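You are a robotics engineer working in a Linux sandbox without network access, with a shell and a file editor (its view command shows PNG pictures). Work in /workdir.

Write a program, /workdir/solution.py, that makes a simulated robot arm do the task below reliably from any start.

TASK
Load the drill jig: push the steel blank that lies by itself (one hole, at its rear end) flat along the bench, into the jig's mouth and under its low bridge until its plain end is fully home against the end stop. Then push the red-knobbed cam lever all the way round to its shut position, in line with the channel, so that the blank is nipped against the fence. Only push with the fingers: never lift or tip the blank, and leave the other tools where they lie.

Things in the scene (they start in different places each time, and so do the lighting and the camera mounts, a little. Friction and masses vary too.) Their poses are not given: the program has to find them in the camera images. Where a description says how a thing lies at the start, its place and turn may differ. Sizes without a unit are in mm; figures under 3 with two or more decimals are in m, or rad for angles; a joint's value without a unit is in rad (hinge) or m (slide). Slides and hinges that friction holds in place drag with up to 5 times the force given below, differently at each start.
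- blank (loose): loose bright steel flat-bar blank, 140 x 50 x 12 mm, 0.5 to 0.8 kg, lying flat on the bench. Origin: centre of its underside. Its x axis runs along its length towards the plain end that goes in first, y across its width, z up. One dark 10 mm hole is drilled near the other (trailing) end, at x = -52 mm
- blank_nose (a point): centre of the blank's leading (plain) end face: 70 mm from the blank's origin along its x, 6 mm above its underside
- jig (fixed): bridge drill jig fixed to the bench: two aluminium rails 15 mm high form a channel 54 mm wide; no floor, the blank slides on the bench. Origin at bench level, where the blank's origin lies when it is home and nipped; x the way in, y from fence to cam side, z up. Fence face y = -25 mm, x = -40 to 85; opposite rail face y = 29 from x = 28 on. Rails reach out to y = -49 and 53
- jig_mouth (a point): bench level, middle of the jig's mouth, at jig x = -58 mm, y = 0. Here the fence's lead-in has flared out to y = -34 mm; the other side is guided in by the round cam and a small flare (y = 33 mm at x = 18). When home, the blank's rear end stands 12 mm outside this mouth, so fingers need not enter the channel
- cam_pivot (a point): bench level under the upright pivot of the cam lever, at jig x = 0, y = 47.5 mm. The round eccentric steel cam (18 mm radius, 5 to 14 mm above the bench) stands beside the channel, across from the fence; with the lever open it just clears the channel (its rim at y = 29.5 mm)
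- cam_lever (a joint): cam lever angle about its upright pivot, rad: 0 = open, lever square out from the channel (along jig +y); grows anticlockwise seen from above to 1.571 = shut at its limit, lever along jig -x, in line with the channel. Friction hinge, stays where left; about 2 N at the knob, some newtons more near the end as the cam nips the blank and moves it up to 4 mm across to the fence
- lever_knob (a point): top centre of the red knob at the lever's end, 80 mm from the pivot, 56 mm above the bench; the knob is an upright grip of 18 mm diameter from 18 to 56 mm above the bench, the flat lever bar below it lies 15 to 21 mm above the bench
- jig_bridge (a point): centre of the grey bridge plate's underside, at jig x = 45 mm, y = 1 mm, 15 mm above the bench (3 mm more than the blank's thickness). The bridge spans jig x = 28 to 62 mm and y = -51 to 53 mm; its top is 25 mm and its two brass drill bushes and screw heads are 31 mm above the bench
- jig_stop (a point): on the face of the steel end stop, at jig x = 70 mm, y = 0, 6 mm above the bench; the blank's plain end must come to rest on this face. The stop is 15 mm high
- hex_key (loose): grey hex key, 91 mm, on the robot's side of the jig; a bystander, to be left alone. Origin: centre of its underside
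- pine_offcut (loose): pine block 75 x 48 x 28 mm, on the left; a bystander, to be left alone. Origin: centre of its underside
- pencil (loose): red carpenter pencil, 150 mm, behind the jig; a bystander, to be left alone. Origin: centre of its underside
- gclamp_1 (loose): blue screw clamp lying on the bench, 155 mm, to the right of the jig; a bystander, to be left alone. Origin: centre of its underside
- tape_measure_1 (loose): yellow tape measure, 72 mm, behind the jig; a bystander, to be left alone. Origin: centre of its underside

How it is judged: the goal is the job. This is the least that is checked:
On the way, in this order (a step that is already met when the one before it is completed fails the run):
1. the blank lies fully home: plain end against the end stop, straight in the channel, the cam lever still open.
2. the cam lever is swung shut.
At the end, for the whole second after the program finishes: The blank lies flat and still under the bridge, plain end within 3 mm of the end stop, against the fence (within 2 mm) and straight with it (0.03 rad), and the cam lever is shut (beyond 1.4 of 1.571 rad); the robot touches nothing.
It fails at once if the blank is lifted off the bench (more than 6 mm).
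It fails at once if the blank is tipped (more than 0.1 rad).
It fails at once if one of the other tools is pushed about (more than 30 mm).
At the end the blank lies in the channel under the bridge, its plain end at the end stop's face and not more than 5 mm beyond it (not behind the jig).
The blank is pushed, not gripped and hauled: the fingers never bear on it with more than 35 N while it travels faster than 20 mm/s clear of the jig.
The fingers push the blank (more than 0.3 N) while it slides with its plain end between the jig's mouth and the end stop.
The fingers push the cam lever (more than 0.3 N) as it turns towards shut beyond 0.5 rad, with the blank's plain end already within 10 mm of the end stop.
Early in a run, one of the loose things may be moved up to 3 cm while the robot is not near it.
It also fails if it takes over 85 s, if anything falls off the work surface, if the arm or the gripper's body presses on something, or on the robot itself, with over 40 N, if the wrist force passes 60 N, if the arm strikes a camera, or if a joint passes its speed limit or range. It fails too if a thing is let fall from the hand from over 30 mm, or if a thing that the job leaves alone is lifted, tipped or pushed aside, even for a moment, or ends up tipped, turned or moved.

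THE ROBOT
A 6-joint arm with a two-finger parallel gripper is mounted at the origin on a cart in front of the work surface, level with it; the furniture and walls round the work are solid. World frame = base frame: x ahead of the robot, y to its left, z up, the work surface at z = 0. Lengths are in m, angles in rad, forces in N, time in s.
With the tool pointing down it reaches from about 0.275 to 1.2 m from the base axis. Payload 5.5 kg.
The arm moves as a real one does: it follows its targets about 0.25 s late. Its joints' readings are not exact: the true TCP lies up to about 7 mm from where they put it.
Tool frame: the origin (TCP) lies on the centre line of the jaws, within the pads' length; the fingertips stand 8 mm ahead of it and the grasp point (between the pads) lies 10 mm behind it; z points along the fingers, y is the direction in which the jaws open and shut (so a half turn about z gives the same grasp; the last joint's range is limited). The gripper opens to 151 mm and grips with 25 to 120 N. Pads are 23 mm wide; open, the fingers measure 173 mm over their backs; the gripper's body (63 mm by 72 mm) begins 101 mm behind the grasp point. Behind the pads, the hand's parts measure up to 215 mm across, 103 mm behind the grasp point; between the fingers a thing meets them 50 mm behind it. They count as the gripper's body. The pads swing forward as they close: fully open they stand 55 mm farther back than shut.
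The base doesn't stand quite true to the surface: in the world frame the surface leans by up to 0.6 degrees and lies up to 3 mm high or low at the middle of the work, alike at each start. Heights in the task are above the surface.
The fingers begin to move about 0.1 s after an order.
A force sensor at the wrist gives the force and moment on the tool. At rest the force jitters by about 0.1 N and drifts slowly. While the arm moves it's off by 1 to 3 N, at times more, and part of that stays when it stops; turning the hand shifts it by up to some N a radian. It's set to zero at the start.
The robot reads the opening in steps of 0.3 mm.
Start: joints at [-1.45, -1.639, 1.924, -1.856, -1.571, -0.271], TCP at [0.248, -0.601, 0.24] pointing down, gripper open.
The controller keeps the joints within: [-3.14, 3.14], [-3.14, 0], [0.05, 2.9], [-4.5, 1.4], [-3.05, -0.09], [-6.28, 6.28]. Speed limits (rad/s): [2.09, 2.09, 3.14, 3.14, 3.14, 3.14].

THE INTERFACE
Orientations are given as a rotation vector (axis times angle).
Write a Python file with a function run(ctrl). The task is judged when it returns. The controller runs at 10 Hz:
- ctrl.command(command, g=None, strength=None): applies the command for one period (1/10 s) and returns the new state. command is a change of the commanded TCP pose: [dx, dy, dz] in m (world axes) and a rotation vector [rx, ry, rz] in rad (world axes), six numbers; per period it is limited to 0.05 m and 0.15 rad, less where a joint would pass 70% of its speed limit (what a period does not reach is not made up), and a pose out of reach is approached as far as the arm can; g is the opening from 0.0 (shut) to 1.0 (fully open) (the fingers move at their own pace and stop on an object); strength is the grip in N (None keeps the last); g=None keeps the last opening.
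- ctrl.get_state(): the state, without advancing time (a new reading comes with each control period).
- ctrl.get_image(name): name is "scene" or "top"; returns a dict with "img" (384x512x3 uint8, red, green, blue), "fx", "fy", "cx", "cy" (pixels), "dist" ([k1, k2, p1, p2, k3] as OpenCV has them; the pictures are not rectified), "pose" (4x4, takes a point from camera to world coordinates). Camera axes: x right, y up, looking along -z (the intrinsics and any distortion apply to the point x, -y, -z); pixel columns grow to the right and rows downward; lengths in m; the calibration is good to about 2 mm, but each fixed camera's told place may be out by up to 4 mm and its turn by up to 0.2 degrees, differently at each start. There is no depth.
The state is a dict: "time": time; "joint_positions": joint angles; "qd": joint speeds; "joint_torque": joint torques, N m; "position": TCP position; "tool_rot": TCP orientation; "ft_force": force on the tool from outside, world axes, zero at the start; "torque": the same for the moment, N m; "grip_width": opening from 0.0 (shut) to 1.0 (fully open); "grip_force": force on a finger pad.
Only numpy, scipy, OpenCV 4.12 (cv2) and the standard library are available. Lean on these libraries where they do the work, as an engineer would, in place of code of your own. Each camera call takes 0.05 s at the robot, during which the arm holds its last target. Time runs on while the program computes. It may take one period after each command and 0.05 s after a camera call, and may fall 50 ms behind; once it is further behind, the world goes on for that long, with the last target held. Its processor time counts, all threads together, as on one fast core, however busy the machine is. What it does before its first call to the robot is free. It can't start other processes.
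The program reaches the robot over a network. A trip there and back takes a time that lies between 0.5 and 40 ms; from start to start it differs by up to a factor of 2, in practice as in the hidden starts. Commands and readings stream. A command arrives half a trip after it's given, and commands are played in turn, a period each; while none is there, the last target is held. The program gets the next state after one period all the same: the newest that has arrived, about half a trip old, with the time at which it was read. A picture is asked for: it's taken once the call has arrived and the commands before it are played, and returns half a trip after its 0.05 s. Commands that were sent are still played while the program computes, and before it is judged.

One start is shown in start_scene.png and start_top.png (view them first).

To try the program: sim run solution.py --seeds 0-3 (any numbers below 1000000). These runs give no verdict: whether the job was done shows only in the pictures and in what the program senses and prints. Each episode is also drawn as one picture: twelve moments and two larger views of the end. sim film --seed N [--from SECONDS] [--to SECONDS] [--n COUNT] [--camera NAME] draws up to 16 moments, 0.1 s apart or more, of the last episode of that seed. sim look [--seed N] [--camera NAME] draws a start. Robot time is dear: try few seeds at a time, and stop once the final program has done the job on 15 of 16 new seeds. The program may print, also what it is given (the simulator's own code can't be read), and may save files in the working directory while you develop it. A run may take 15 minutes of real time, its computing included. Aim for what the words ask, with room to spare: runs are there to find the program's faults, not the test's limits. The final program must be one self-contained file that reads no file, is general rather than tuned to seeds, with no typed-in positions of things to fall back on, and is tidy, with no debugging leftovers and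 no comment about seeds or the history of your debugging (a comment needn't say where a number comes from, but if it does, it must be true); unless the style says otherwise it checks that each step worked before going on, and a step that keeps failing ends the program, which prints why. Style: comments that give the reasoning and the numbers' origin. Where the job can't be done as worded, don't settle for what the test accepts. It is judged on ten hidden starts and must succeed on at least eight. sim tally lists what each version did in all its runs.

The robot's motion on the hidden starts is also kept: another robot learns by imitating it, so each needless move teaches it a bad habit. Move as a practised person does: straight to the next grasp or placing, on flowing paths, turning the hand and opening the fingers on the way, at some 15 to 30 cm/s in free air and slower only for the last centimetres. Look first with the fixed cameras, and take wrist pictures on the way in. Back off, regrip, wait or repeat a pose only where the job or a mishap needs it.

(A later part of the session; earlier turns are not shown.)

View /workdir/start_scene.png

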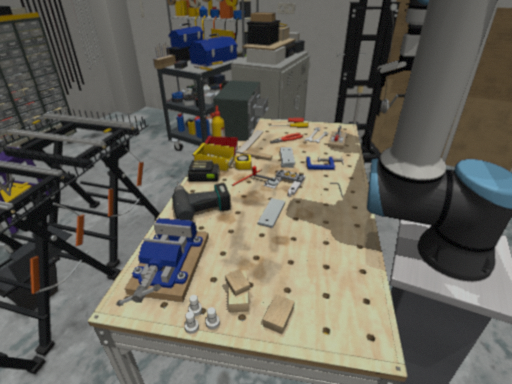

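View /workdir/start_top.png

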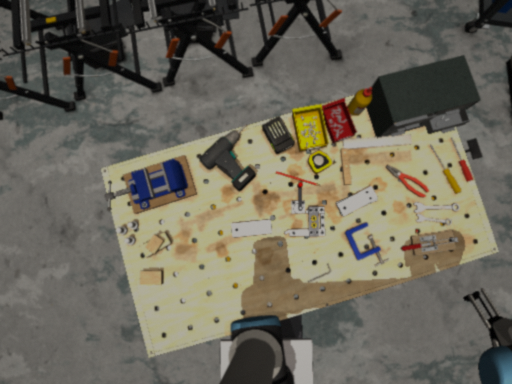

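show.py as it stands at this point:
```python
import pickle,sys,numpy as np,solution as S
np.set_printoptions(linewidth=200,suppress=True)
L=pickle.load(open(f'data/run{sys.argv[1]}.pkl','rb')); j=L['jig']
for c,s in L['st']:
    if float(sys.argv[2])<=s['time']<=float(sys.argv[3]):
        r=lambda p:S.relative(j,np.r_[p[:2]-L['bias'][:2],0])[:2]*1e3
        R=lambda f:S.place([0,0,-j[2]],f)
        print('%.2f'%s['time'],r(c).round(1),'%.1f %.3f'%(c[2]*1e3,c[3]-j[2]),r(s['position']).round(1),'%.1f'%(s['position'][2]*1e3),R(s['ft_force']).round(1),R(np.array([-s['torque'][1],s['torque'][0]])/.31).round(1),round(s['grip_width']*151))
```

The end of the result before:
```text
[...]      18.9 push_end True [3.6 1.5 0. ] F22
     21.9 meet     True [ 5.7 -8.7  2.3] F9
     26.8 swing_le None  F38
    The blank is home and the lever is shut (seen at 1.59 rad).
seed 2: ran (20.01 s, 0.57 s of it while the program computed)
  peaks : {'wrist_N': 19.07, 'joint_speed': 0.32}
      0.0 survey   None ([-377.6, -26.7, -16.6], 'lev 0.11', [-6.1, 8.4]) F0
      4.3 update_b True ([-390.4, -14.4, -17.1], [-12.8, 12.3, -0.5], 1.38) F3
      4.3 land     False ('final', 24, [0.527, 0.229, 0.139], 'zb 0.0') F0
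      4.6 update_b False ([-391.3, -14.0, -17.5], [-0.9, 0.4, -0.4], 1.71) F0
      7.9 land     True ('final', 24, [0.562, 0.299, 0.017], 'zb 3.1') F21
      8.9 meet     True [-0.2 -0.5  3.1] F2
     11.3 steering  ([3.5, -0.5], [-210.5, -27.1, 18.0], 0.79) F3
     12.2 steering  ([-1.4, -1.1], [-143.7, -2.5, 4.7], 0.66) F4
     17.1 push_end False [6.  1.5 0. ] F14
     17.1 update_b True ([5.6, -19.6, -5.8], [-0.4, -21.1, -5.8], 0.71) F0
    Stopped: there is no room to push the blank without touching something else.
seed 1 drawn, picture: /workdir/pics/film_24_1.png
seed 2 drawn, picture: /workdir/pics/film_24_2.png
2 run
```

```bash
cd /workdir; python3 show.py 1 13 29; echo; python3 show.py 2 8.5 18
```

View /workdir/pics/film_24_1.png

```text
13.07 [-269.4   -1.5] 17.2 3.153 [-275.7   -1.6] 17.2 [-0.9 -0.   0.2] [-0.1  0. ] 24
13.17 [-267.1   -1.5] 17.2 3.153 [-273.3   -1.6] 17.2 [-1.3 -0.2  0.6] [-0.1  0.1] 24
13.27 [-264.7   -1.5] 17.2 3.153 [-271.    -1.5] 17.2 [-1.5  0.6  0.1] [-0.1  0.1] 24
13.37 [-262.4   -1.4] 17.2 3.153 [-268.7   -1.5] 17.2 [-2.4  0.3  0.7] [-1.7  0.1] 24
13.47 [-257.6   -1.8] 17.1 3.157 [-266.3   -1.5] 17.2 [-2.1 -0.1  0.7] [-1.8  0.1] 24
13.57 [-248.6   -2.4] 17.1 3.163 [-263.4   -1.5] 17.2 [-2.5  0.1  0.9] [-2.   0.1] 24
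13.67 [-239.2   -2.2] 17.0 3.163 [-258.7   -1.8] 17.1 [-2.7  0.8  0.4] [-2.1  0. ] 24
13.77 [-230.9   -1.5] 17.0 3.158 [-252.    -1.9] 17.1 [-2.3  0.7  0.3] [-1.9 -0. ] 24
13.87 [-223.6   -0.6] 16.9 3.152 [-244.3   -1.8] 17.0 [-2.3  0.3  0.3] [-1.7 -0. ] 24
13.97 [-217.2    0.2] 16.9 3.145 [-236.4   -1.4] 17.0 [-2.9 -0.3  0.8] [-1.7 -0. ] 24
14.07 [-211.4    0.7] 16.9 3.142 [-228.9   -0.8] 17.0 [-1.7 -0.4  1.2] [-1.6 -0. ] 24
14.25 [-206.3    0.7] 16.9 3.142 [-217.8    0.2] 16.9 [-1.6 -0.1  2. ] [-1.6  0. ] 24
14.35 [-201.4   -1. ] 16.8 3.149 [-213.5    0.5] 16.9 [-2.2 -0.3  1.2] [-1.8  0.1] 24
14.45 [-196.5   -2.6] 16.8 3.156 [-209.     0.2] 16.9 [-3.3 -0.5  0.2] [-1.8  0.3] 24
14.55 [-191.6   -3.1] 16.8 3.160 [-204.3   -0.6] 16.9 [-2.9 -0.   0.5] [-1.7  0.3] 24
14.65 [-186.6   -3.1] 16.8 3.160 [-199.6   -1.6] 16.9 [-2.2  0.1  1. ] [-1.7  0.2] 24
14.75 [-181.7   -3.1] 16.7 3.160 [-194.7   -2.2] 16.8 [-2.   0.4  0.5] [-1.8  0.1] 24
14.85 [-176.8   -3.1] 16.7 3.160 [-189.8   -2.7] 16.8 [-2.7  0.1  1.7] [-1.8  0.1] 24
14.95 [-171.9   -3.1] 16.7 3.160 [-184.9   -2.8] 16.8 [-2.2 -0.8  0.7] [-1.8  0.1] 24
15.05 [-166.9   -3.1] 16.7 3.160 [-180.    -2.9] 16.8 [-2.5 -0.2  1.1] [-1.8  0.1] 24
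15.15 [-162.    -3.1] 16.6 3.160 [-175.1   -3. ] 16.7 [-1.6 -0.5  1.1] [-1.8  0. ] 24
15.25 [-157.1   -3.1] 16.6 3.160 [-170.2   -3. ] 16.7 [-2.5 -0.1  0.5] [-1.8  0. ] 24
15.35 [-152.2   -3.1] 16.6 3.160 [-165.3   -3. ] 16.7 [-1.8  0.3  1.2] [-1.8  0.1] 24
15.45 [-147.2   -3.1] 16.6 3.160 [-160.3   -3. ] 16.7 [-2.3 -0.4  1.5] [-1.8  0. ] 24
15.55 [-142.3   -3.1] 16.5 3.160 [-155.4   -3. ] 16.7 [-2.7 -0.5  1.2] [-1.9  0. ] 24
15.65 [-137.4   -3.1] 16.5 3.160 [-150.5   -3. ] 16.6 [-2.5 -0.7  0.9] [-1.9  0. ] 24
15.75 [-132.5   -3.1] 16.5 3.160 [-145.6   -3. ] 16.6 [-3.3 -0.1  0.5] [-1.9  0. ] 24
15.85 [-127.6   -3.1] 16.5 3.160 [-140.6   -3. ] 16.6 [-2.5 -0.5  1.5] [-1.9  0.1] 24
15.95 [-122.6   -3.1] 16.5 3.160 [-135.7   -3. ] 16.6 [-2.1 -0.1  1.7] [-1.9  0. ] 24
16.05 [-117.7   -3.1] 16.4 3.160 [-130.8   -3. ] 16.5 [-2.2 -0.7  1.3] [-1.9  0.1] 24
16.15 [-112.8   -3.1] 16.4 3.160 [-125.9   -3. ] 16.5 [-2.3 -0.3  1.6] [-1.9  0. ] 24
16.25 [-107.9   -3.1] 16.4 3.160 [-120.9   -3. ] 16.5 [-3.  -0.3  1.2] [-1.9  0.1] 24
16.35 [-102.9   -3.1] 16.4 3.160 [-116.   -3.] 16.5 [-2.2 -0.6  1.6] [-1.9  0.1] 24
16.45 [-98.6  -3.1] 16.3 3.160 [-111.1   -3. ] 16.5 [-2.7  0.1  1.5] [-1.9  0.1] 24
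16.55 [-95.7  -3.1] 16.3 3.160 [-106.3   -3. ] 16.4 [-2.4 -0.3  1.3] [-1.8  0.1] 24
16.65 [-93.7  -3.1] 16.3 3.160 [-102.   -3.] 16.4 [-2.4 -0.3  1.8] [-1.8  0.1] 24
16.75 [-92.3  -3.1] 16.3 3.160 [-98.6  -3. ] 16.4 [-2.6 -0.6  2.1] [-1.8  0. ] 24
16.85 [-91.4  -3.1] 16.3 3.160 [-95.9  -3. ] 16.4 [-2.3  0.1  1.2] [-1.8  0.1] 24
16.95 [-90.8  -3.1] 16.3 3.160 [-94.   -3.1] 16.4 [-2.3 -0.3  2. ] [-1.8  0. ] 24
17.05 [-90.2  -3.1] 16.3 3.160 [-92.7  -3. ] 16.4 [-2.3 -0.2  1.8] [-1.9  0.1] 24
17.15 [-89.6  -3.1] 16.3 3.160 [-91.7  -3.1] 16.3 [-2.8  0.1  1.6] [-1.9  0.1] 24
17.25 [-89.   -3.1] 16.3 3.160 [-90.8  -3.1] 16.4 [-2.7 -0.2  1.5] [-1.9  0. ] 24
17.35 [-88.4  -3.1] 16.3 3.160 [-90.2  -3.1] 16.3 [-2.5 -0.1  1.2] [-1.9  0. ] 24
17.45 [-87.8  -3.1] 16.3 3.160 [-89.5  -3.1] 16.3 [-2.7 -0.1  1.9] [-1.9  0. ] 24
17.55 [-87.3  -3.1] 16.3 3.160 [-88.9  -3.1] 16.3 [-2.7  0.   1.4] [-1.9  0. ] 24
17.65 [-86.7  -3.1] 16.3 3.160 [-88.3  -3.1] 16.3 [-2.5 -0.3  1.6] [-1.9  0.1] 24
17.75 [-86.1  -3.1] 16.3 3.160 [-87.7  -3.1] 16.3 [-2.8 -0.1  1.8] [-1.9  0. ] 24
17.85 [-85.5  -3.1] 16.3 3.160 [-87.1  -3. ] 16.3 [-2.9  0.3  1.9] [-1.9  0. ] 24
17.95 [-84.9  -3.1] 16.3 3.160 [-86.5  -3.1] 16.3 [-2.9 -0.1  1.6] [-1.9  0.1] 24
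18.05 [-84.3  -3.1] 16.3 3.160 [-85.9  -3.1] 16.3 [-2.9 -0.   1.7] [-1.9  0.1] 24
18.15 [-83.7  -3.1] 16.3 3.160 [-85.4  -3.1] 16.3 [-2.6 -0.   1.7] [-1.9  0. ] 24
18.25 [-83.1  -3.1] 16.3 3.160 [-84.7  -3.1] 16.3 [-2.3  0.   2.1] [-2.   0.1] 24
18.35 [-82.5  -3.1] 16.3 3.160 [-84.2  -3.1] 16.3 [-2.3  0.   1.9] [-1.9  0.1] 24
18.45 [-81.9  -3.1] 16.3 3.160 [-83.6  -3.1] 16.3 [-2.6 -0.5  1.9] [-1.9  0.1] 24
18.55 [-81.3  -3.1] 16.3 3.160 [-83.   -3.1] 16.3 [-2.5 -0.4  1.9] [-1.9  0. ] 24
18.65 [-80.8  -3.1] 16.2 3.160 [-82.4  -3. ] 16.3 [-3.9 -0.1  2.1] [-4.   0.1] 24
18.75 [-80.2  -3.1] 16.2 3.160 [-82.2  -3. ] 16.2 [-9.1 -0.3  6.5] [-10.6  -0.3] 24
18.85 [-79.6  -3.1] 16.2 3.160 [-82.  -3.] 16.2 [-14.5  -0.3  10.1] [-17.   -0.6] 24
18.95 [-85.   -3.1] 16.2 3.160 [-81.9  -2.9] 16.2 [-18.3  -0.7  13. ] [-22.2  -1. ] 24
19.05 [-87.5  -3.1] 16.2 3.160 [-82.3  -2.9] 16.2 [-7.3  0.3  5.3] [-8.4  0.5] 24
19.15 [-91.4  -3.2] 21.3 3.160 [-83.6  -3.1] 16.3 [ 0.2 -0.4 -0.8] [0.1 0. ] 24
19.25 [-92.6  -3.2] 33.6 3.160 [-86.3  -3.2] 17.5 [-0.3  0.5 -0.3] [-0.1  0.1] 24
19.35 [-93.   -3.2] 50.9 3.160 [-88.9  -3.3] 21.9 [-0.9  0.  -1.5] [-0.1  0. ] 24
19.45 [-90.4   0. ] 72.5 3.165 [-90.7  -3.2] 31.0 [-0.3 -0.4 -0.7] [-0.2 -0. ] 24
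19.55 [-77.6  16.1] 88.8 3.186 [-91.1  -2.2] 44.7 [-1.2 -1.  -1.2] [-0.5 -0.4] 14
19.65 [-60.6  37.5] 93.6 3.215 [-87.6   2.9] 60.8 [-1.7 -2.8  0.9] [-0.6 -0.6] 4
19.75 [-43.2  59.3] 93.8 3.244 [-79.2  14. ] 75.0 [ 0.  -1.8  1.1] [-0.5 -0.5] 4
19.85 [-25.9  81. ] 93.8 3.273 [-66.8  29.9] 84.5 [-1.  -0.9  0.1] [-0.3 -0.3] 4
19.95 [ -9.9 101.1] 93.0 3.300 [-52.   48.5] 89.9 [-1.  -0.3  0.1] [-0.2 -0.1] 4
20.05 [  2.9 117.1] 89.7 3.322 [-36.3  68.3] 92.4 [-1.2 -1.2  0.2] [0.  0.1] 4
20.15 [ 11.7 128.2] 82.9 3.336 [-21.   87.5] 92.6 [-1.1 -0.6  1.5] [0.2 0.3] 4
20.25 [ 14.7 132. ] 73.4 3.341 [ -7.6 104.1] 90.3 [-1.1  1.5  0.5] [0.3 0.5] 4
20.35 [ 14.8 132.1] 66.0 3.342 [  2.4 116.6] 85.1 [-0.   1.1  0.1] [0.4 0.6] 4
20.45 [ 14.8 132.1] 61.0 3.342 [  8.5 124.3] 78.2 [-0.4  1.6 -1.4] [0.3 0.4] 4
20.55 [ 14.8 132.1] 57.7 3.342 [ 11.8 128.3] 71.4 [-0.2  0.2  0.2] [0.1 0.3] 4
20.65 [ 14.8 132.1] 55.1 3.342 [ 13.4 130.3] 65.6 [-0.3 -0.2 -0.2] [0.  0.2] 4
20.75 [ 14.8 132.1] 52.6 3.342 [ 14.1 131.2] 61.2 [-0.7 -0.5 -0.2] [-0.   0.1] 4
20.85 [ 14.8 132.1] 50.8 3.342 [ 14.5 131.7] 57.7 [-0.4 -0.5 -0.3] [-0.   0.1] 4
20.95 [ 14.8 132.1] 50.8 3.342 [ 14.7 131.9] 54.8 [-0.5 -0.3 -0.4] [-0.   0.1] 4
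21.05 [ 14.8 132.1] 50.8 3.342 [ 14.7 132. ] 52.9 [-0.7 -0.1 -0.1] [-0.   0.1] 4
21.15 [ 13.2 131.8] 50.8 3.342 [ 14.7 132. ] 51.8 [-0.5 -0.  -0.5] [0.  0.1] 4
21.25 [ 10.8 131.3] 50.8 3.342 [ 14.4 132. ] 51.3 [-0.2  0.  -0.4] [0.1 0.1] 4
21.35 [  8.5 130.9] 50.8 3.342 [ 13.3 131.8] 51.0 [-0.6 -0.2 -0.1] [0.  0.1] 4
21.45 [  6.2 130.4] 50.8 3.342 [ 11.7 131.5] 50.9 [-0.3 -0.1  0.3] [-0.   0.1] 4
21.55 [  3.9 129.9] 50.8 3.342 [  9.7 131.1] 50.9 [-1.1 -0.1  0.2] [-0.1  0.1] 4
21.65 [  1.6 129.5] 50.8 3.342 [  7.5 130.6] 50.8 [-0.8  0.1  0.2] [-0.   0.1] 4
21.75 [ -0.7 129. ] 50.8 3.342 [  5.3 130.2] 50.8 [-0.4 -0.2  0.1] [-0.1  0. ] 4
21.85 [ -3.  128.5] 50.8 3.342 [  3.1 129.8] 50.9 [ 1.2  0.8 -0.2] [2.6 1.1] 4
21.95 [ -5.9 129.6] 50.9 3.450 [  1.  129.4] 51.0 [ 1.7  1.3 -1.7] [3. 2.] 4
22.05 [-11.8 129.2] 50.9 3.536 [ -1.5 129.4] 51.0 [ 2.6  1.8 -1.4] [3.1 2.1] 4
22.15 [-21.  127.4] 51.0 3.650 [ -4.8 129.4] 51.0 [ 1.8  2.2 -2.4] [3.2 2.3] 4
22.25 [-30.1 124.4] 51.0 3.766 [-10.  129.1] 51.1 [ 2.2  3.6 -1.2] [3.  2.9] 4
22.35 [-38.8 120.4] 51.1 3.881 [-17.  127.8] 51.2 [ 2.3  1.7 -0.4] [2.7 3.5] 4
22.45 [-46.9 115.5] 51.1 3.996 [-25.  125.6] 51.3 [ 1.7  3.5 -0.6] [2.2 3.9] 4
22.55 [-54.4 109.6] 51.1 4.112 [-33.2 122.4] 51.4 [ 1.   3.4 -1.3] [1.7 4.2] 4
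22.65 [-61.2 102.9] 51.2 4.227 [-41.3 118.1] 51.4 [1.1 3.2 0.2] [0.6 5.4] 4
22.75 [-67.1  95.6] 51.2 4.341 [-49.1 112.9] 51.4 [-0.2  5.4 -2.2] [-0.8  6.2] 4
22.85 [-71.1  89.6] 51.2 4.429 [-56.4 106.9] 51.4 [-3.3  6.  -1.9] [-2.6  6.8] 4
22.95 [-73.4  85.3] 51.2 4.488 [-62.5 100.5] 51.4 [-4.   5.7 -0.2] [-3.7  6.6] 4
23.05 [-74.9  82.3] 51.2 4.528 [-67.3  94.6] 51.5 [-3.7  4.8 -2.7] [-3.6  6.3] 4
23.15 [-75.8  80.3] 51.2 4.555 [-70.7  89.7] 51.4 [-2.3  4.5 -2.3] [-2.7  6.3] 4
23.25 [-76.4  78.9] 51.2 4.573 [-73.   85.9] 51.4 [-1.9  4.3 -2.1] [-1.9  6.2] 4
23.35 [-76.8  78. ] 51.2 4.585 [-74.5  83.1] 51.4 [-1.2  3.3 -2. ] [-1.1  6. ] 4
23.45 [-77.   77.2] 51.2 4.595 [-75.5  81. ] 51.4 [-1.2  4.2 -2.3] [-0.4  5.9] 4
23.55 [-77.3  76.5] 51.2 4.604 [-76.1  79.6] 51.4 [-0.7  4.3 -2.6] [-0.1  5.9] 4
23.65 [-77.6  75.8] 51.2 4.613 [-76.7  78.5] 51.4 [-0.7  3.8 -2.6] [-0.1  6. ] 4
23.75 [-77.8  75.1] 51.2 4.623 [-77.   77.6] 51.4 [-0.4  4.4 -2.8] [-0.1  6. ] 4
23.85 [-78.1  74.4] 51.2 4.632 [-77.3  76.8] 51.4 [-0.1  4.7 -2.6] [-0.3  6. ] 4
23.95 [-78.3  73.7] 51.2 4.641 [-77.6  76. ] 51.4 [-1.2  4.8 -2.8] [-0.4  6.1] 4
24.05 [-78.6  72.9] 51.2 4.650 [-77.9  75.3] 51.4 [-1.   4.5 -3. ] [-0.5  6.2] 4
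24.15 [-78.8  72.2] 51.2 4.659 [-78.2  74.5] 51.4 [-1.1  4.2 -2.5] [-0.7  6.2] 4
24.25 [-79.   71.5] 51.2 4.669 [-78.4  73.8] 51.4 [-0.9  4.6 -2.1] [-0.8  6.2] 4
24.35 [-79.2  70.7] 51.2 4.678 [-78.7  73.1] 51.4 [-0.5  4.3 -2.5] [-0.9  6.2] 4
24.45 [-79.5  70. ] 51.2 4.687 [-78.9  72.4] 51.4 [-1.2  4.5 -2.4] [-1.1  6.2] 4
24.55 [-79.7  69.3] 51.2 4.696 [-79.2  71.6] 51.4 [-1.4  4.8 -3. ] [-1.3  6.2] 4
24.65 [-79.9  68.5] 51.2 4.706 [-79.4  70.9] 51.4 [-2.1  4.9 -3. ] [-1.4  6.2] 4
24.75 [-80.   67.8] 51.2 4.715 [-79.6  70.2] 51.4 [-2.   5.2 -3.3] [-1.5  6.2] 4
24.85 [-80.2  67.1] 51.2 4.724 [-79.8  69.4] 51.4 [-1.5  4.7 -2.2] [-1.7  6.2] 4
24.95 [-80.4  66.3] 51.2 4.733 [-80.   68.7] 51.3 [-2.   4.9 -2.9] [-1.8  6.2] 4
25.05 [-80.6  65.6] 51.2 4.743 [-80.2  67.9] 51.3 [-1.9  4.6 -2.5] [-2.   6.2] 4
25.15 [-80.7  64.8] 51.2 4.752 [-80.4  67.2] 51.3 [-2.2  5.2 -2.2] [-2.1  6.2] 4
25.25 [-80.9  64.1] 51.2 4.761 [-80.6  66.4] 51.4 [-2.4  4.7 -2. ] [-2.3  6.1] 4
25.35 [-81.   63.3] 51.2 4.770 [-80.8  65.7] 51.3 [-2.4  4.5 -2.4] [-2.4  6.1] 4
25.45 [-81.2  62.6] 51.2 4.779 [-81.  65.] 51.4 [-1.7  7.7 -4.4] [-2.  10.2] 4
25.55 [-81.3  61.8] 51.2 4.789 [-81.   64.8] 51.5 [ -0.8  15.3 -12.1] [-0.8 20. ] 4
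25.65 [-81.5  61.1] 51.2 4.798 [-81.2  64.5] 51.6 [ -0.4  22.6 -18.3] [ 0.1 29.6] 4
25.75 [-81.4  67.5] 51.6 4.798 [-81.3  64.3] 51.7 [  0.4  28.9 -23.9] [ 1.2 37.4] 4
25.85 [-81.6  69.6] 51.6 4.798 [-81.4  64.8] 51.6 [ -0.7  16.  -13.7] [-0.1 20.4] 4
25.95 [-81.9  73.7] 55.0 4.798 [-81.5  65.7] 51.4 [-0.5 -0.2  0. ] [ 0.1 -0.2] 4
26.05 [-82.1  75. ] 65.3 4.798 [-81.6  68.2] 52.3 [ 0.2  0.5 -0.2] [-0.   0.1] 4
26.15 [-82.1  75.5] 79.8 4.798 [-81.8  70.9] 55.9 [ 0.  -0.5 -1.4] [-0.1  0.1] 4
26.25 [-82.1  75.5] 94.3 4.798 [-81.9  73. ] 63.2 [ 0.4  0.8 -1.3] [-0.1  0.2] 4
26.35 [-82.1  75.5] 104.6 4.798 [-82.   74.3] 73.9 [ 0.4 -0.1 -1.1] [-0.1  0.1] 4
26.45 [-82.1  75.5] 110.9 4.798 [-81.9  75.1] 85.6 [-0.7 -0.7 -0.5] [-0.   0.1] 4
26.55 [-82.1  75.5] 112.9 4.798 [-81.9  75.6] 96.0 [ 0.1 -0.9 -0.2] [-0.   0.1] 4
26.65 [-82.1  75.5] 112.9 4.798 [-81.9  75.7] 103.7 [-0.2 -0.4  1. ] [-0.1  0. ] 4
26.75 [-82.1  75.5] 112.9 4.798 [-82.   75.7] 108.3 [-0.2 -0.8  0.3] [-0.1  0.1] 4

8.57 [-467.9    9.5] 18.7 -0.299 [-473.8   11.3] 18.7 [ 0.6  0.3 -0.8] [-0.1  0.1] 24
8.68 [-465.7    8.8] 18.7 -0.299 [-471.6   10.6] 18.7 [-0.   0.2  0.1] [-0.1  0. ] 24
8.78 [-463.4    8.1] 18.7 -0.299 [-469.3    9.9] 18.7 [ 0.7  0.2 -0.4] [-0.1  0. ] 24
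8.88 [-461.2    7.4] 18.7 -0.299 [-467.2    9.2] 18.7 [-1.4  0.6 -0.8] [-2.3  0.2] 24
8.97 [-457.5    4.3] 18.6 -0.283 [-464.9    8.5] 18.7 [-1.1  1.  -1.1] [-1.8  0.7] 24
9.07 [-450.6   -1.7] 18.6 -0.251 [-462.3    7.3] 18.7 [-1.1  0.6 -1.2] [-1.9  0.8] 24
9.18 [-443.1   -8.2] 18.5 -0.213 [-458.5    4.6] 18.7 [-1.2  1.2 -2.1] [-1.9  0.8] 24
9.28 [-435.5  -14.6] 18.5 -0.174 [-453.1    0.2] 18.6 [-0.9  1.2 -2.2] [-1.8  0.7] 24
9.38 [-427.8  -20.8] 18.5 -0.133 [-446.7   -5. ] 18.7 [-1.1  0.8 -0.7] [-1.7  0.7] 24
9.47 [-420.   -26.8] 18.4 -0.091 [-439.7  -10.9] 18.6 [-1.3  1.4 -1.4] [-1.6  0.6] 24
9.57 [-411.9  -32.5] 18.4 -0.049 [-432.3  -16.8] 18.7 [-0.   1.4 -2. ] [-1.6  0.5] 24
9.68 [-403.7  -38. ] 18.4 -0.006 [-424.6  -22.8] 18.6 [-1.1  0.9 -1.1] [-1.6  0.4] 24
9.78 [-395.2  -43. ] 18.3 0.037 [-416.7  -28.6] 18.6 [ 0.1  0.2 -1.6] [-1.6  0.3] 24
9.88 [-386.5  -47.7] 18.3 0.079 [-408.6  -34.1] 18.6 [-1.5 -0.2 -1.9] [-1.6  0.3] 24
9.97 [-377.5  -51.8] 18.3 0.121 [-400.2  -39.3] 18.5 [-0.1  0.7 -0.3] [-1.6  0.2] 24
10.07 [-368.2  -55.3] 18.2 0.160 [-391.6  -44.2] 18.5 [-0.5  0.3 -0.9] [-1.7  0.2] 24
10.18 [-358.8  -58.2] 18.2 0.197 [-382.8  -48.6] 18.4 [-0.9  0.1 -1.1] [-1.7  0. ] 24
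10.28 [-349.1  -60.3] 18.1 0.231 [-373.7  -52.4] 18.4 [-0.4  0.3 -1.6] [-1.6 -0. ] 24
10.38 [-339.3  -61.5] 18.1 0.260 [-364.4  -55.6] 18.3 [-0.3 -0.9 -1. ] [-1.7 -0.1] 24
10.47 [-329.4  -61.9] 18.0 0.285 [-354.9  -58.1] 18.3 [-0.8 -0.9 -1.8] [-1.7 -0.2] 24
10.57 [-319.5  -61.2] 18.0 0.304 [-345.2  -59.7] 18.2 [-1.7 -0.4 -1.3] [-2.  -0.3] 24
10.68 [-309.7  -59.6] 17.9 0.315 [-335.5  -60.5] 18.2 [-2.5  0.1 -0.8] [-2.  -0.4] 24
10.78 [-300.1  -57. ] 17.9 0.320 [-325.7  -60.4] 18.1 [-1.6 -0.   0.1] [-2.  -0.6] 24
10.88 [-290.8  -53.6] 17.8 0.317 [-316.   -59.4] 18.1 [-1.4 -1.4  0.9] [-2.  -0.6] 24
10.97 [-281.9  -49.3] 17.8 0.306 [-306.5  -57.4] 18.0 [-2.  -0.5  1.3] [-2.1 -0.7] 24
11.07 [-273.2  -44.5] 17.7 0.289 [-297.1  -54.5] 18.0 [-1.6 -0.5  2.1] [-2.2 -0.8] 24
11.18 [-264.9  -39.1] 17.7 0.265 [-288.   -50.9] 17.9 [-1.9 -1.   1.1] [-2.1 -0.8] 24
11.35 [-256.8  -33.4] 17.7 0.236 [-274.   -43.7] 17.8 [-0.7 -1.3  0.4] [-2.  -0.6] 24
11.45 [-248.9  -29.9] 17.6 0.210 [-267.7  -40. ] 17.8 [-1.9 -0.7  2.2] [-2.4 -0.8] 24
11.55 [-241.1  -25.3] 17.6 0.174 [-260.9  -36.1] 17.7 [-1.6 -0.4  1.7] [-2.3 -0.6] 24
11.65 [-233.3  -19.9] 17.5 0.134 [-253.6  -32. ] 17.7 [-1.3 -0.2  0.8] [-2.3 -0.5] 24
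11.75 [-226.3  -14.6] 17.5 0.098 [-246.1  -27.5] 17.7 [-2.4  0.1  2. ] [-2.3 -0.6] 24
11.85 [-220.   -10.1] 17.4 0.064 [-238.6  -22.7] 17.6 [-0.5  0.4  2.1] [-2.2 -0.5] 24
11.95 [-214.4   -6.2] 17.4 0.034 [-231.5  -17.8] 17.6 [-1.6 -0.   3.2] [-2.2 -0.5] 24
12.05 [-209.4   -3. ] 17.4 0.008 [-224.9  -13.2] 17.6 [-1.4 -0.1  1.6] [-2.2 -0.5] 24
12.22 [-204.    -2.9] 17.4 0.008 [-215.3   -6.7] 17.5 [-0.9  1.3  1.6] [-2.2 -0.3] 24
12.32 [-199.1   -3.1] 17.3 0.016 [-211.2   -4.8] 17.5 [-1.8  0.3  1.7] [-2.5 -0.1] 24
12.43 [-194.1   -3.4] 17.3 0.023 [-206.7   -3.8] 17.5 [-2.2 -0.2  1.8] [-2.5 -0.1] 24
12.53 [-189.1   -3.8] 17.3 0.027 [-202.    -3.4] 17.5 [-1.1  0.6  1.1] [-2.5 -0.1] 24
12.62 [-184.2   -3.8] 17.3 0.027 [-197.2   -3.4] 17.4 [-0.8 -0.2  1.9] [-2.4 -0. ] 24
12.72 [-179.2   -3.8] 17.2 0.027 [-192.3   -3.5] 17.4 [-1.3  1.1  2.2] [-2.4 -0. ] 24
12.82 [-174.2   -3.8] 17.2 0.027 [-187.4   -3.6] 17.4 [-2.4 -0.1  2. ] [-2.4 -0. ] 24
12.93 [-169.3   -3.8] 17.2 0.027 [-182.4   -3.6] 17.3 [-1.6 -0.5  1.5] [-2.4  0. ] 24
13.03 [-164.3   -3.8] 17.2 0.027 [-177.5   -3.7] 17.3 [-1.9 -0.3  1.8] [-2.4  0. ] 24
13.12 [-159.4   -3.8] 17.1 0.027 [-172.5   -3.6] 17.3 [-1.9  0.1  2.1] [-2.4  0. ] 24
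13.22 [-154.4   -3.8] 17.1 0.027 [-167.6   -3.7] 17.3 [-1.6 -0.1  1.3] [-2.4  0. ] 24
13.32 [-149.4   -3.8] 17.1 0.027 [-162.6   -3.7] 17.2 [-2.4  0.2  1.3] [-2.4  0. ] 24
13.43 [-144.5   -3.8] 17.1 0.027 [-157.7   -3.7] 17.2 [-1.3 -0.1  1.6] [-2.4  0. ] 24
13.53 [-139.5   -3.8] 17.0 0.027 [-152.7   -3.7] 17.2 [-2.1  0.1  1.5] [-2.4  0. ] 24
13.62 [-134.5   -3.8] 17.0 0.027 [-147.7   -3.7] 17.2 [-1.2  0.3  1.9] [-2.4  0. ] 24
13.72 [-129.6   -3.8] 17.0 0.027 [-142.8   -3.7] 17.2 [-1.5 -0.3  1. ] [-2.4  0.1] 24
13.82 [-124.6   -3.8] 17.0 0.027 [-137.8   -3.7] 17.1 [-1.   0.4  1.3] [-2.4  0. ] 24
13.93 [-119.7   -3.8] 16.9 0.027 [-132.8   -3.7] 17.1 [-2.2  0.2  2. ] [-2.4  0.1] 24
14.03 [-114.7   -3.8] 16.9 0.027 [-127.9   -3.7] 17.1 [-1.3 -0.4  1.5] [-2.5  0. ] 24
14.12 [-109.7   -3.8] 16.9 0.027 [-122.9   -3.7] 17.1 [-2.1  0.5  1.7] [-2.5  0. ] 24
14.22 [-104.8   -3.8] 16.9 0.027 [-117.9   -3.6] 17.0 [-1.8 -0.3  1.5] [-2.5  0. ] 24
14.32 [-99.8  -3.8] 16.8 0.027 [-113.    -3.6] 17.0 [-2.6  0.5  1.4] [-2.5  0.1] 24
14.43 [-95.2  -3.8] 16.8 0.027 [-108.    -3.6] 17.0 [-1.5  0.5  2. ] [-2.5  0. ] 24
14.53 [-92.   -3.8] 16.8 0.027 [-103.1   -3.6] 17.0 [-1.3 -0.3  0.8] [-2.4  0.5] 24
14.62 [-89.9  -3.8] 16.8 0.027 [-98.7  -3.6] 16.9 [-2.1  0.3  1.6] [-2.3  0.7] 24
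14.72 [-88.5  -3.8] 16.8 0.027 [-95.1  -3.7] 16.9 [-1.7  0.7  1.2] [-2.3  0.9] 24
14.82 [-87.5  -3.8] 16.8 0.027 [-92.3  -3.7] 16.9 [-1.5  0.4  0.9] [-2.4  0.9] 24
14.93 [-86.8  -3.8] 16.8 0.027 [-90.3  -3.6] 16.9 [-1.7  0.1  1.1] [-2.4  1. ] 24
15.03 [-86.2  -3.8] 16.8 0.027 [-88.8  -3.7] 16.9 [-1.6  0.4  1.2] [-2.5  1.1] 24
15.12 [-85.6  -3.8] 16.8 0.027 [-87.8  -3.6] 16.9 [-2.2  0.4  1.4] [-2.6  1.2] 24
15.22 [-85.   -3.8] 16.8 0.027 [-86.9  -3.6] 16.9 [-2.2  0.9  1. ] [-2.7  1.5] 24
15.32 [-84.4  -3.8] 16.8 0.027 [-86.2  -3.6] 16.9 [-2.4  1.   1.1] [-2.8  1.7] 24
15.43 [-83.8  -3.8] 16.8 0.027 [-85.6  -3.6] 16.9 [-2.4  1.6  0.9] [-2.8  1.9] 24
15.53 [-83.2  -3.8] 16.8 0.027 [-84.9  -3.6] 16.9 [-2.2  1.4  0.9] [-2.9  2.1] 24
15.62 [-82.6  -3.8] 16.8 0.027 [-84.4  -3.6] 16.9 [-2.4  1.6  0.9] [-2.9  2.3] 24
15.72 [-82.1  -3.8] 16.8 0.027 [-83.7  -3.6] 16.9 [-2.4  1.9  0.7] [-2.9  2.5] 24
15.82 [-81.5  -3.8] 16.8 0.027 [-83.2  -3.6] 16.9 [-2.6  1.8  0.6] [-3.   2.7] 24
15.93 [-80.9  -3.8] 16.8 0.027 [-82.5  -3.6] 16.9 [-2.8  2.1  0.6] [-3.   2.9] 24
16.02 [-80.3  -3.8] 16.8 0.027 [-82.   -3.6] 16.9 [-2.4  2.2  0.6] [-3.1  3. ] 24
16.12 [-79.7  -3.8] 16.7 0.027 [-81.4  -3.5] 16.9 [-2.6  2.2  0.2] [-3.1  3.2] 24
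16.23 [-79.1  -3.8] 16.7 0.027 [-80.8  -3.5] 16.9 [-2.3  2.6  0.3] [-3.1  3.4] 24
16.32 [-78.5  -3.8] 16.7 0.027 [-80.2  -3.5] 16.9 [-2.5  2.9  0.3] [-3.1  3.4] 24
16.43 [-77.9  -3.8] 16.7 0.027 [-79.6  -3.5] 16.9 [-2.4  2.8 -0.1] [-3.   3.2] 24
16.52 [-77.3  -3.8] 16.7 0.027 [-79.   -3.5] 16.9 [-2.2  3.  -0.2] [-3.1  3.4] 24
16.62 [-76.7  -3.8] 16.7 0.027 [-78.4  -3.5] 16.9 [-2.7  2.5 -0.1] [-3.1  3.4] 24
16.73 [-76.1  -3.8] 16.7 0.027 [-77.8  -3.5] 16.9 [-2.1  2.5 -0.2] [-3.2  3.3] 24
16.82 [-75.5  -3.8] 16.7 0.027 [-77.2  -3.5] 16.9 [-3.4  2.6  0.1] [-4.8  3.5] 24
16.93 [-75.5  -3.8] 16.7 0.027 [-77.   -3.5] 16.9 [-7.8  2.8  1.9] [-10.4   3.8] 24
17.02 [-75.5  -3.8] 16.7 0.027 [-76.8  -3.5] 16.8 [-11.3   2.9   3.3] [-14.7   3.6] 24
17.12 [-75.5  -3.8] 16.7 0.027 [-76.7  -3.5] 16.8 [-13.2   2.7   4. ] [-17.    3.6] 24
17.54 [-78.   -3.9] 16.7 0.027 [-76.7  -3.5] 16.8 [-14.4   2.6   4.9] [-18.6   3.4] 24
17.64 [-81.7  -4. ] 22.0 0.027 [-77.   -3.5] 16.9 [-7.4  3.3  0.7] [-10.2   4.4] 24
17.74 [-82.9  -4. ] 34.3 0.027 [-77.9  -3.9] 18.0 [ 1.2  0.  -1.3] [ 0.1 -0. ] 24
17.84 [-83.4  -4. ] 51.7 0.027 [-79.8  -4.1] 22.6 [-0.2  0.1 -0.5] [-0.1  0. ] 24
17.94 [-83.5  -4. ] 72.8 0.027 [-81.4  -4. ] 31.7 [ 0.8  0.1 -1.3] [-0.1  0. ] 24
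```

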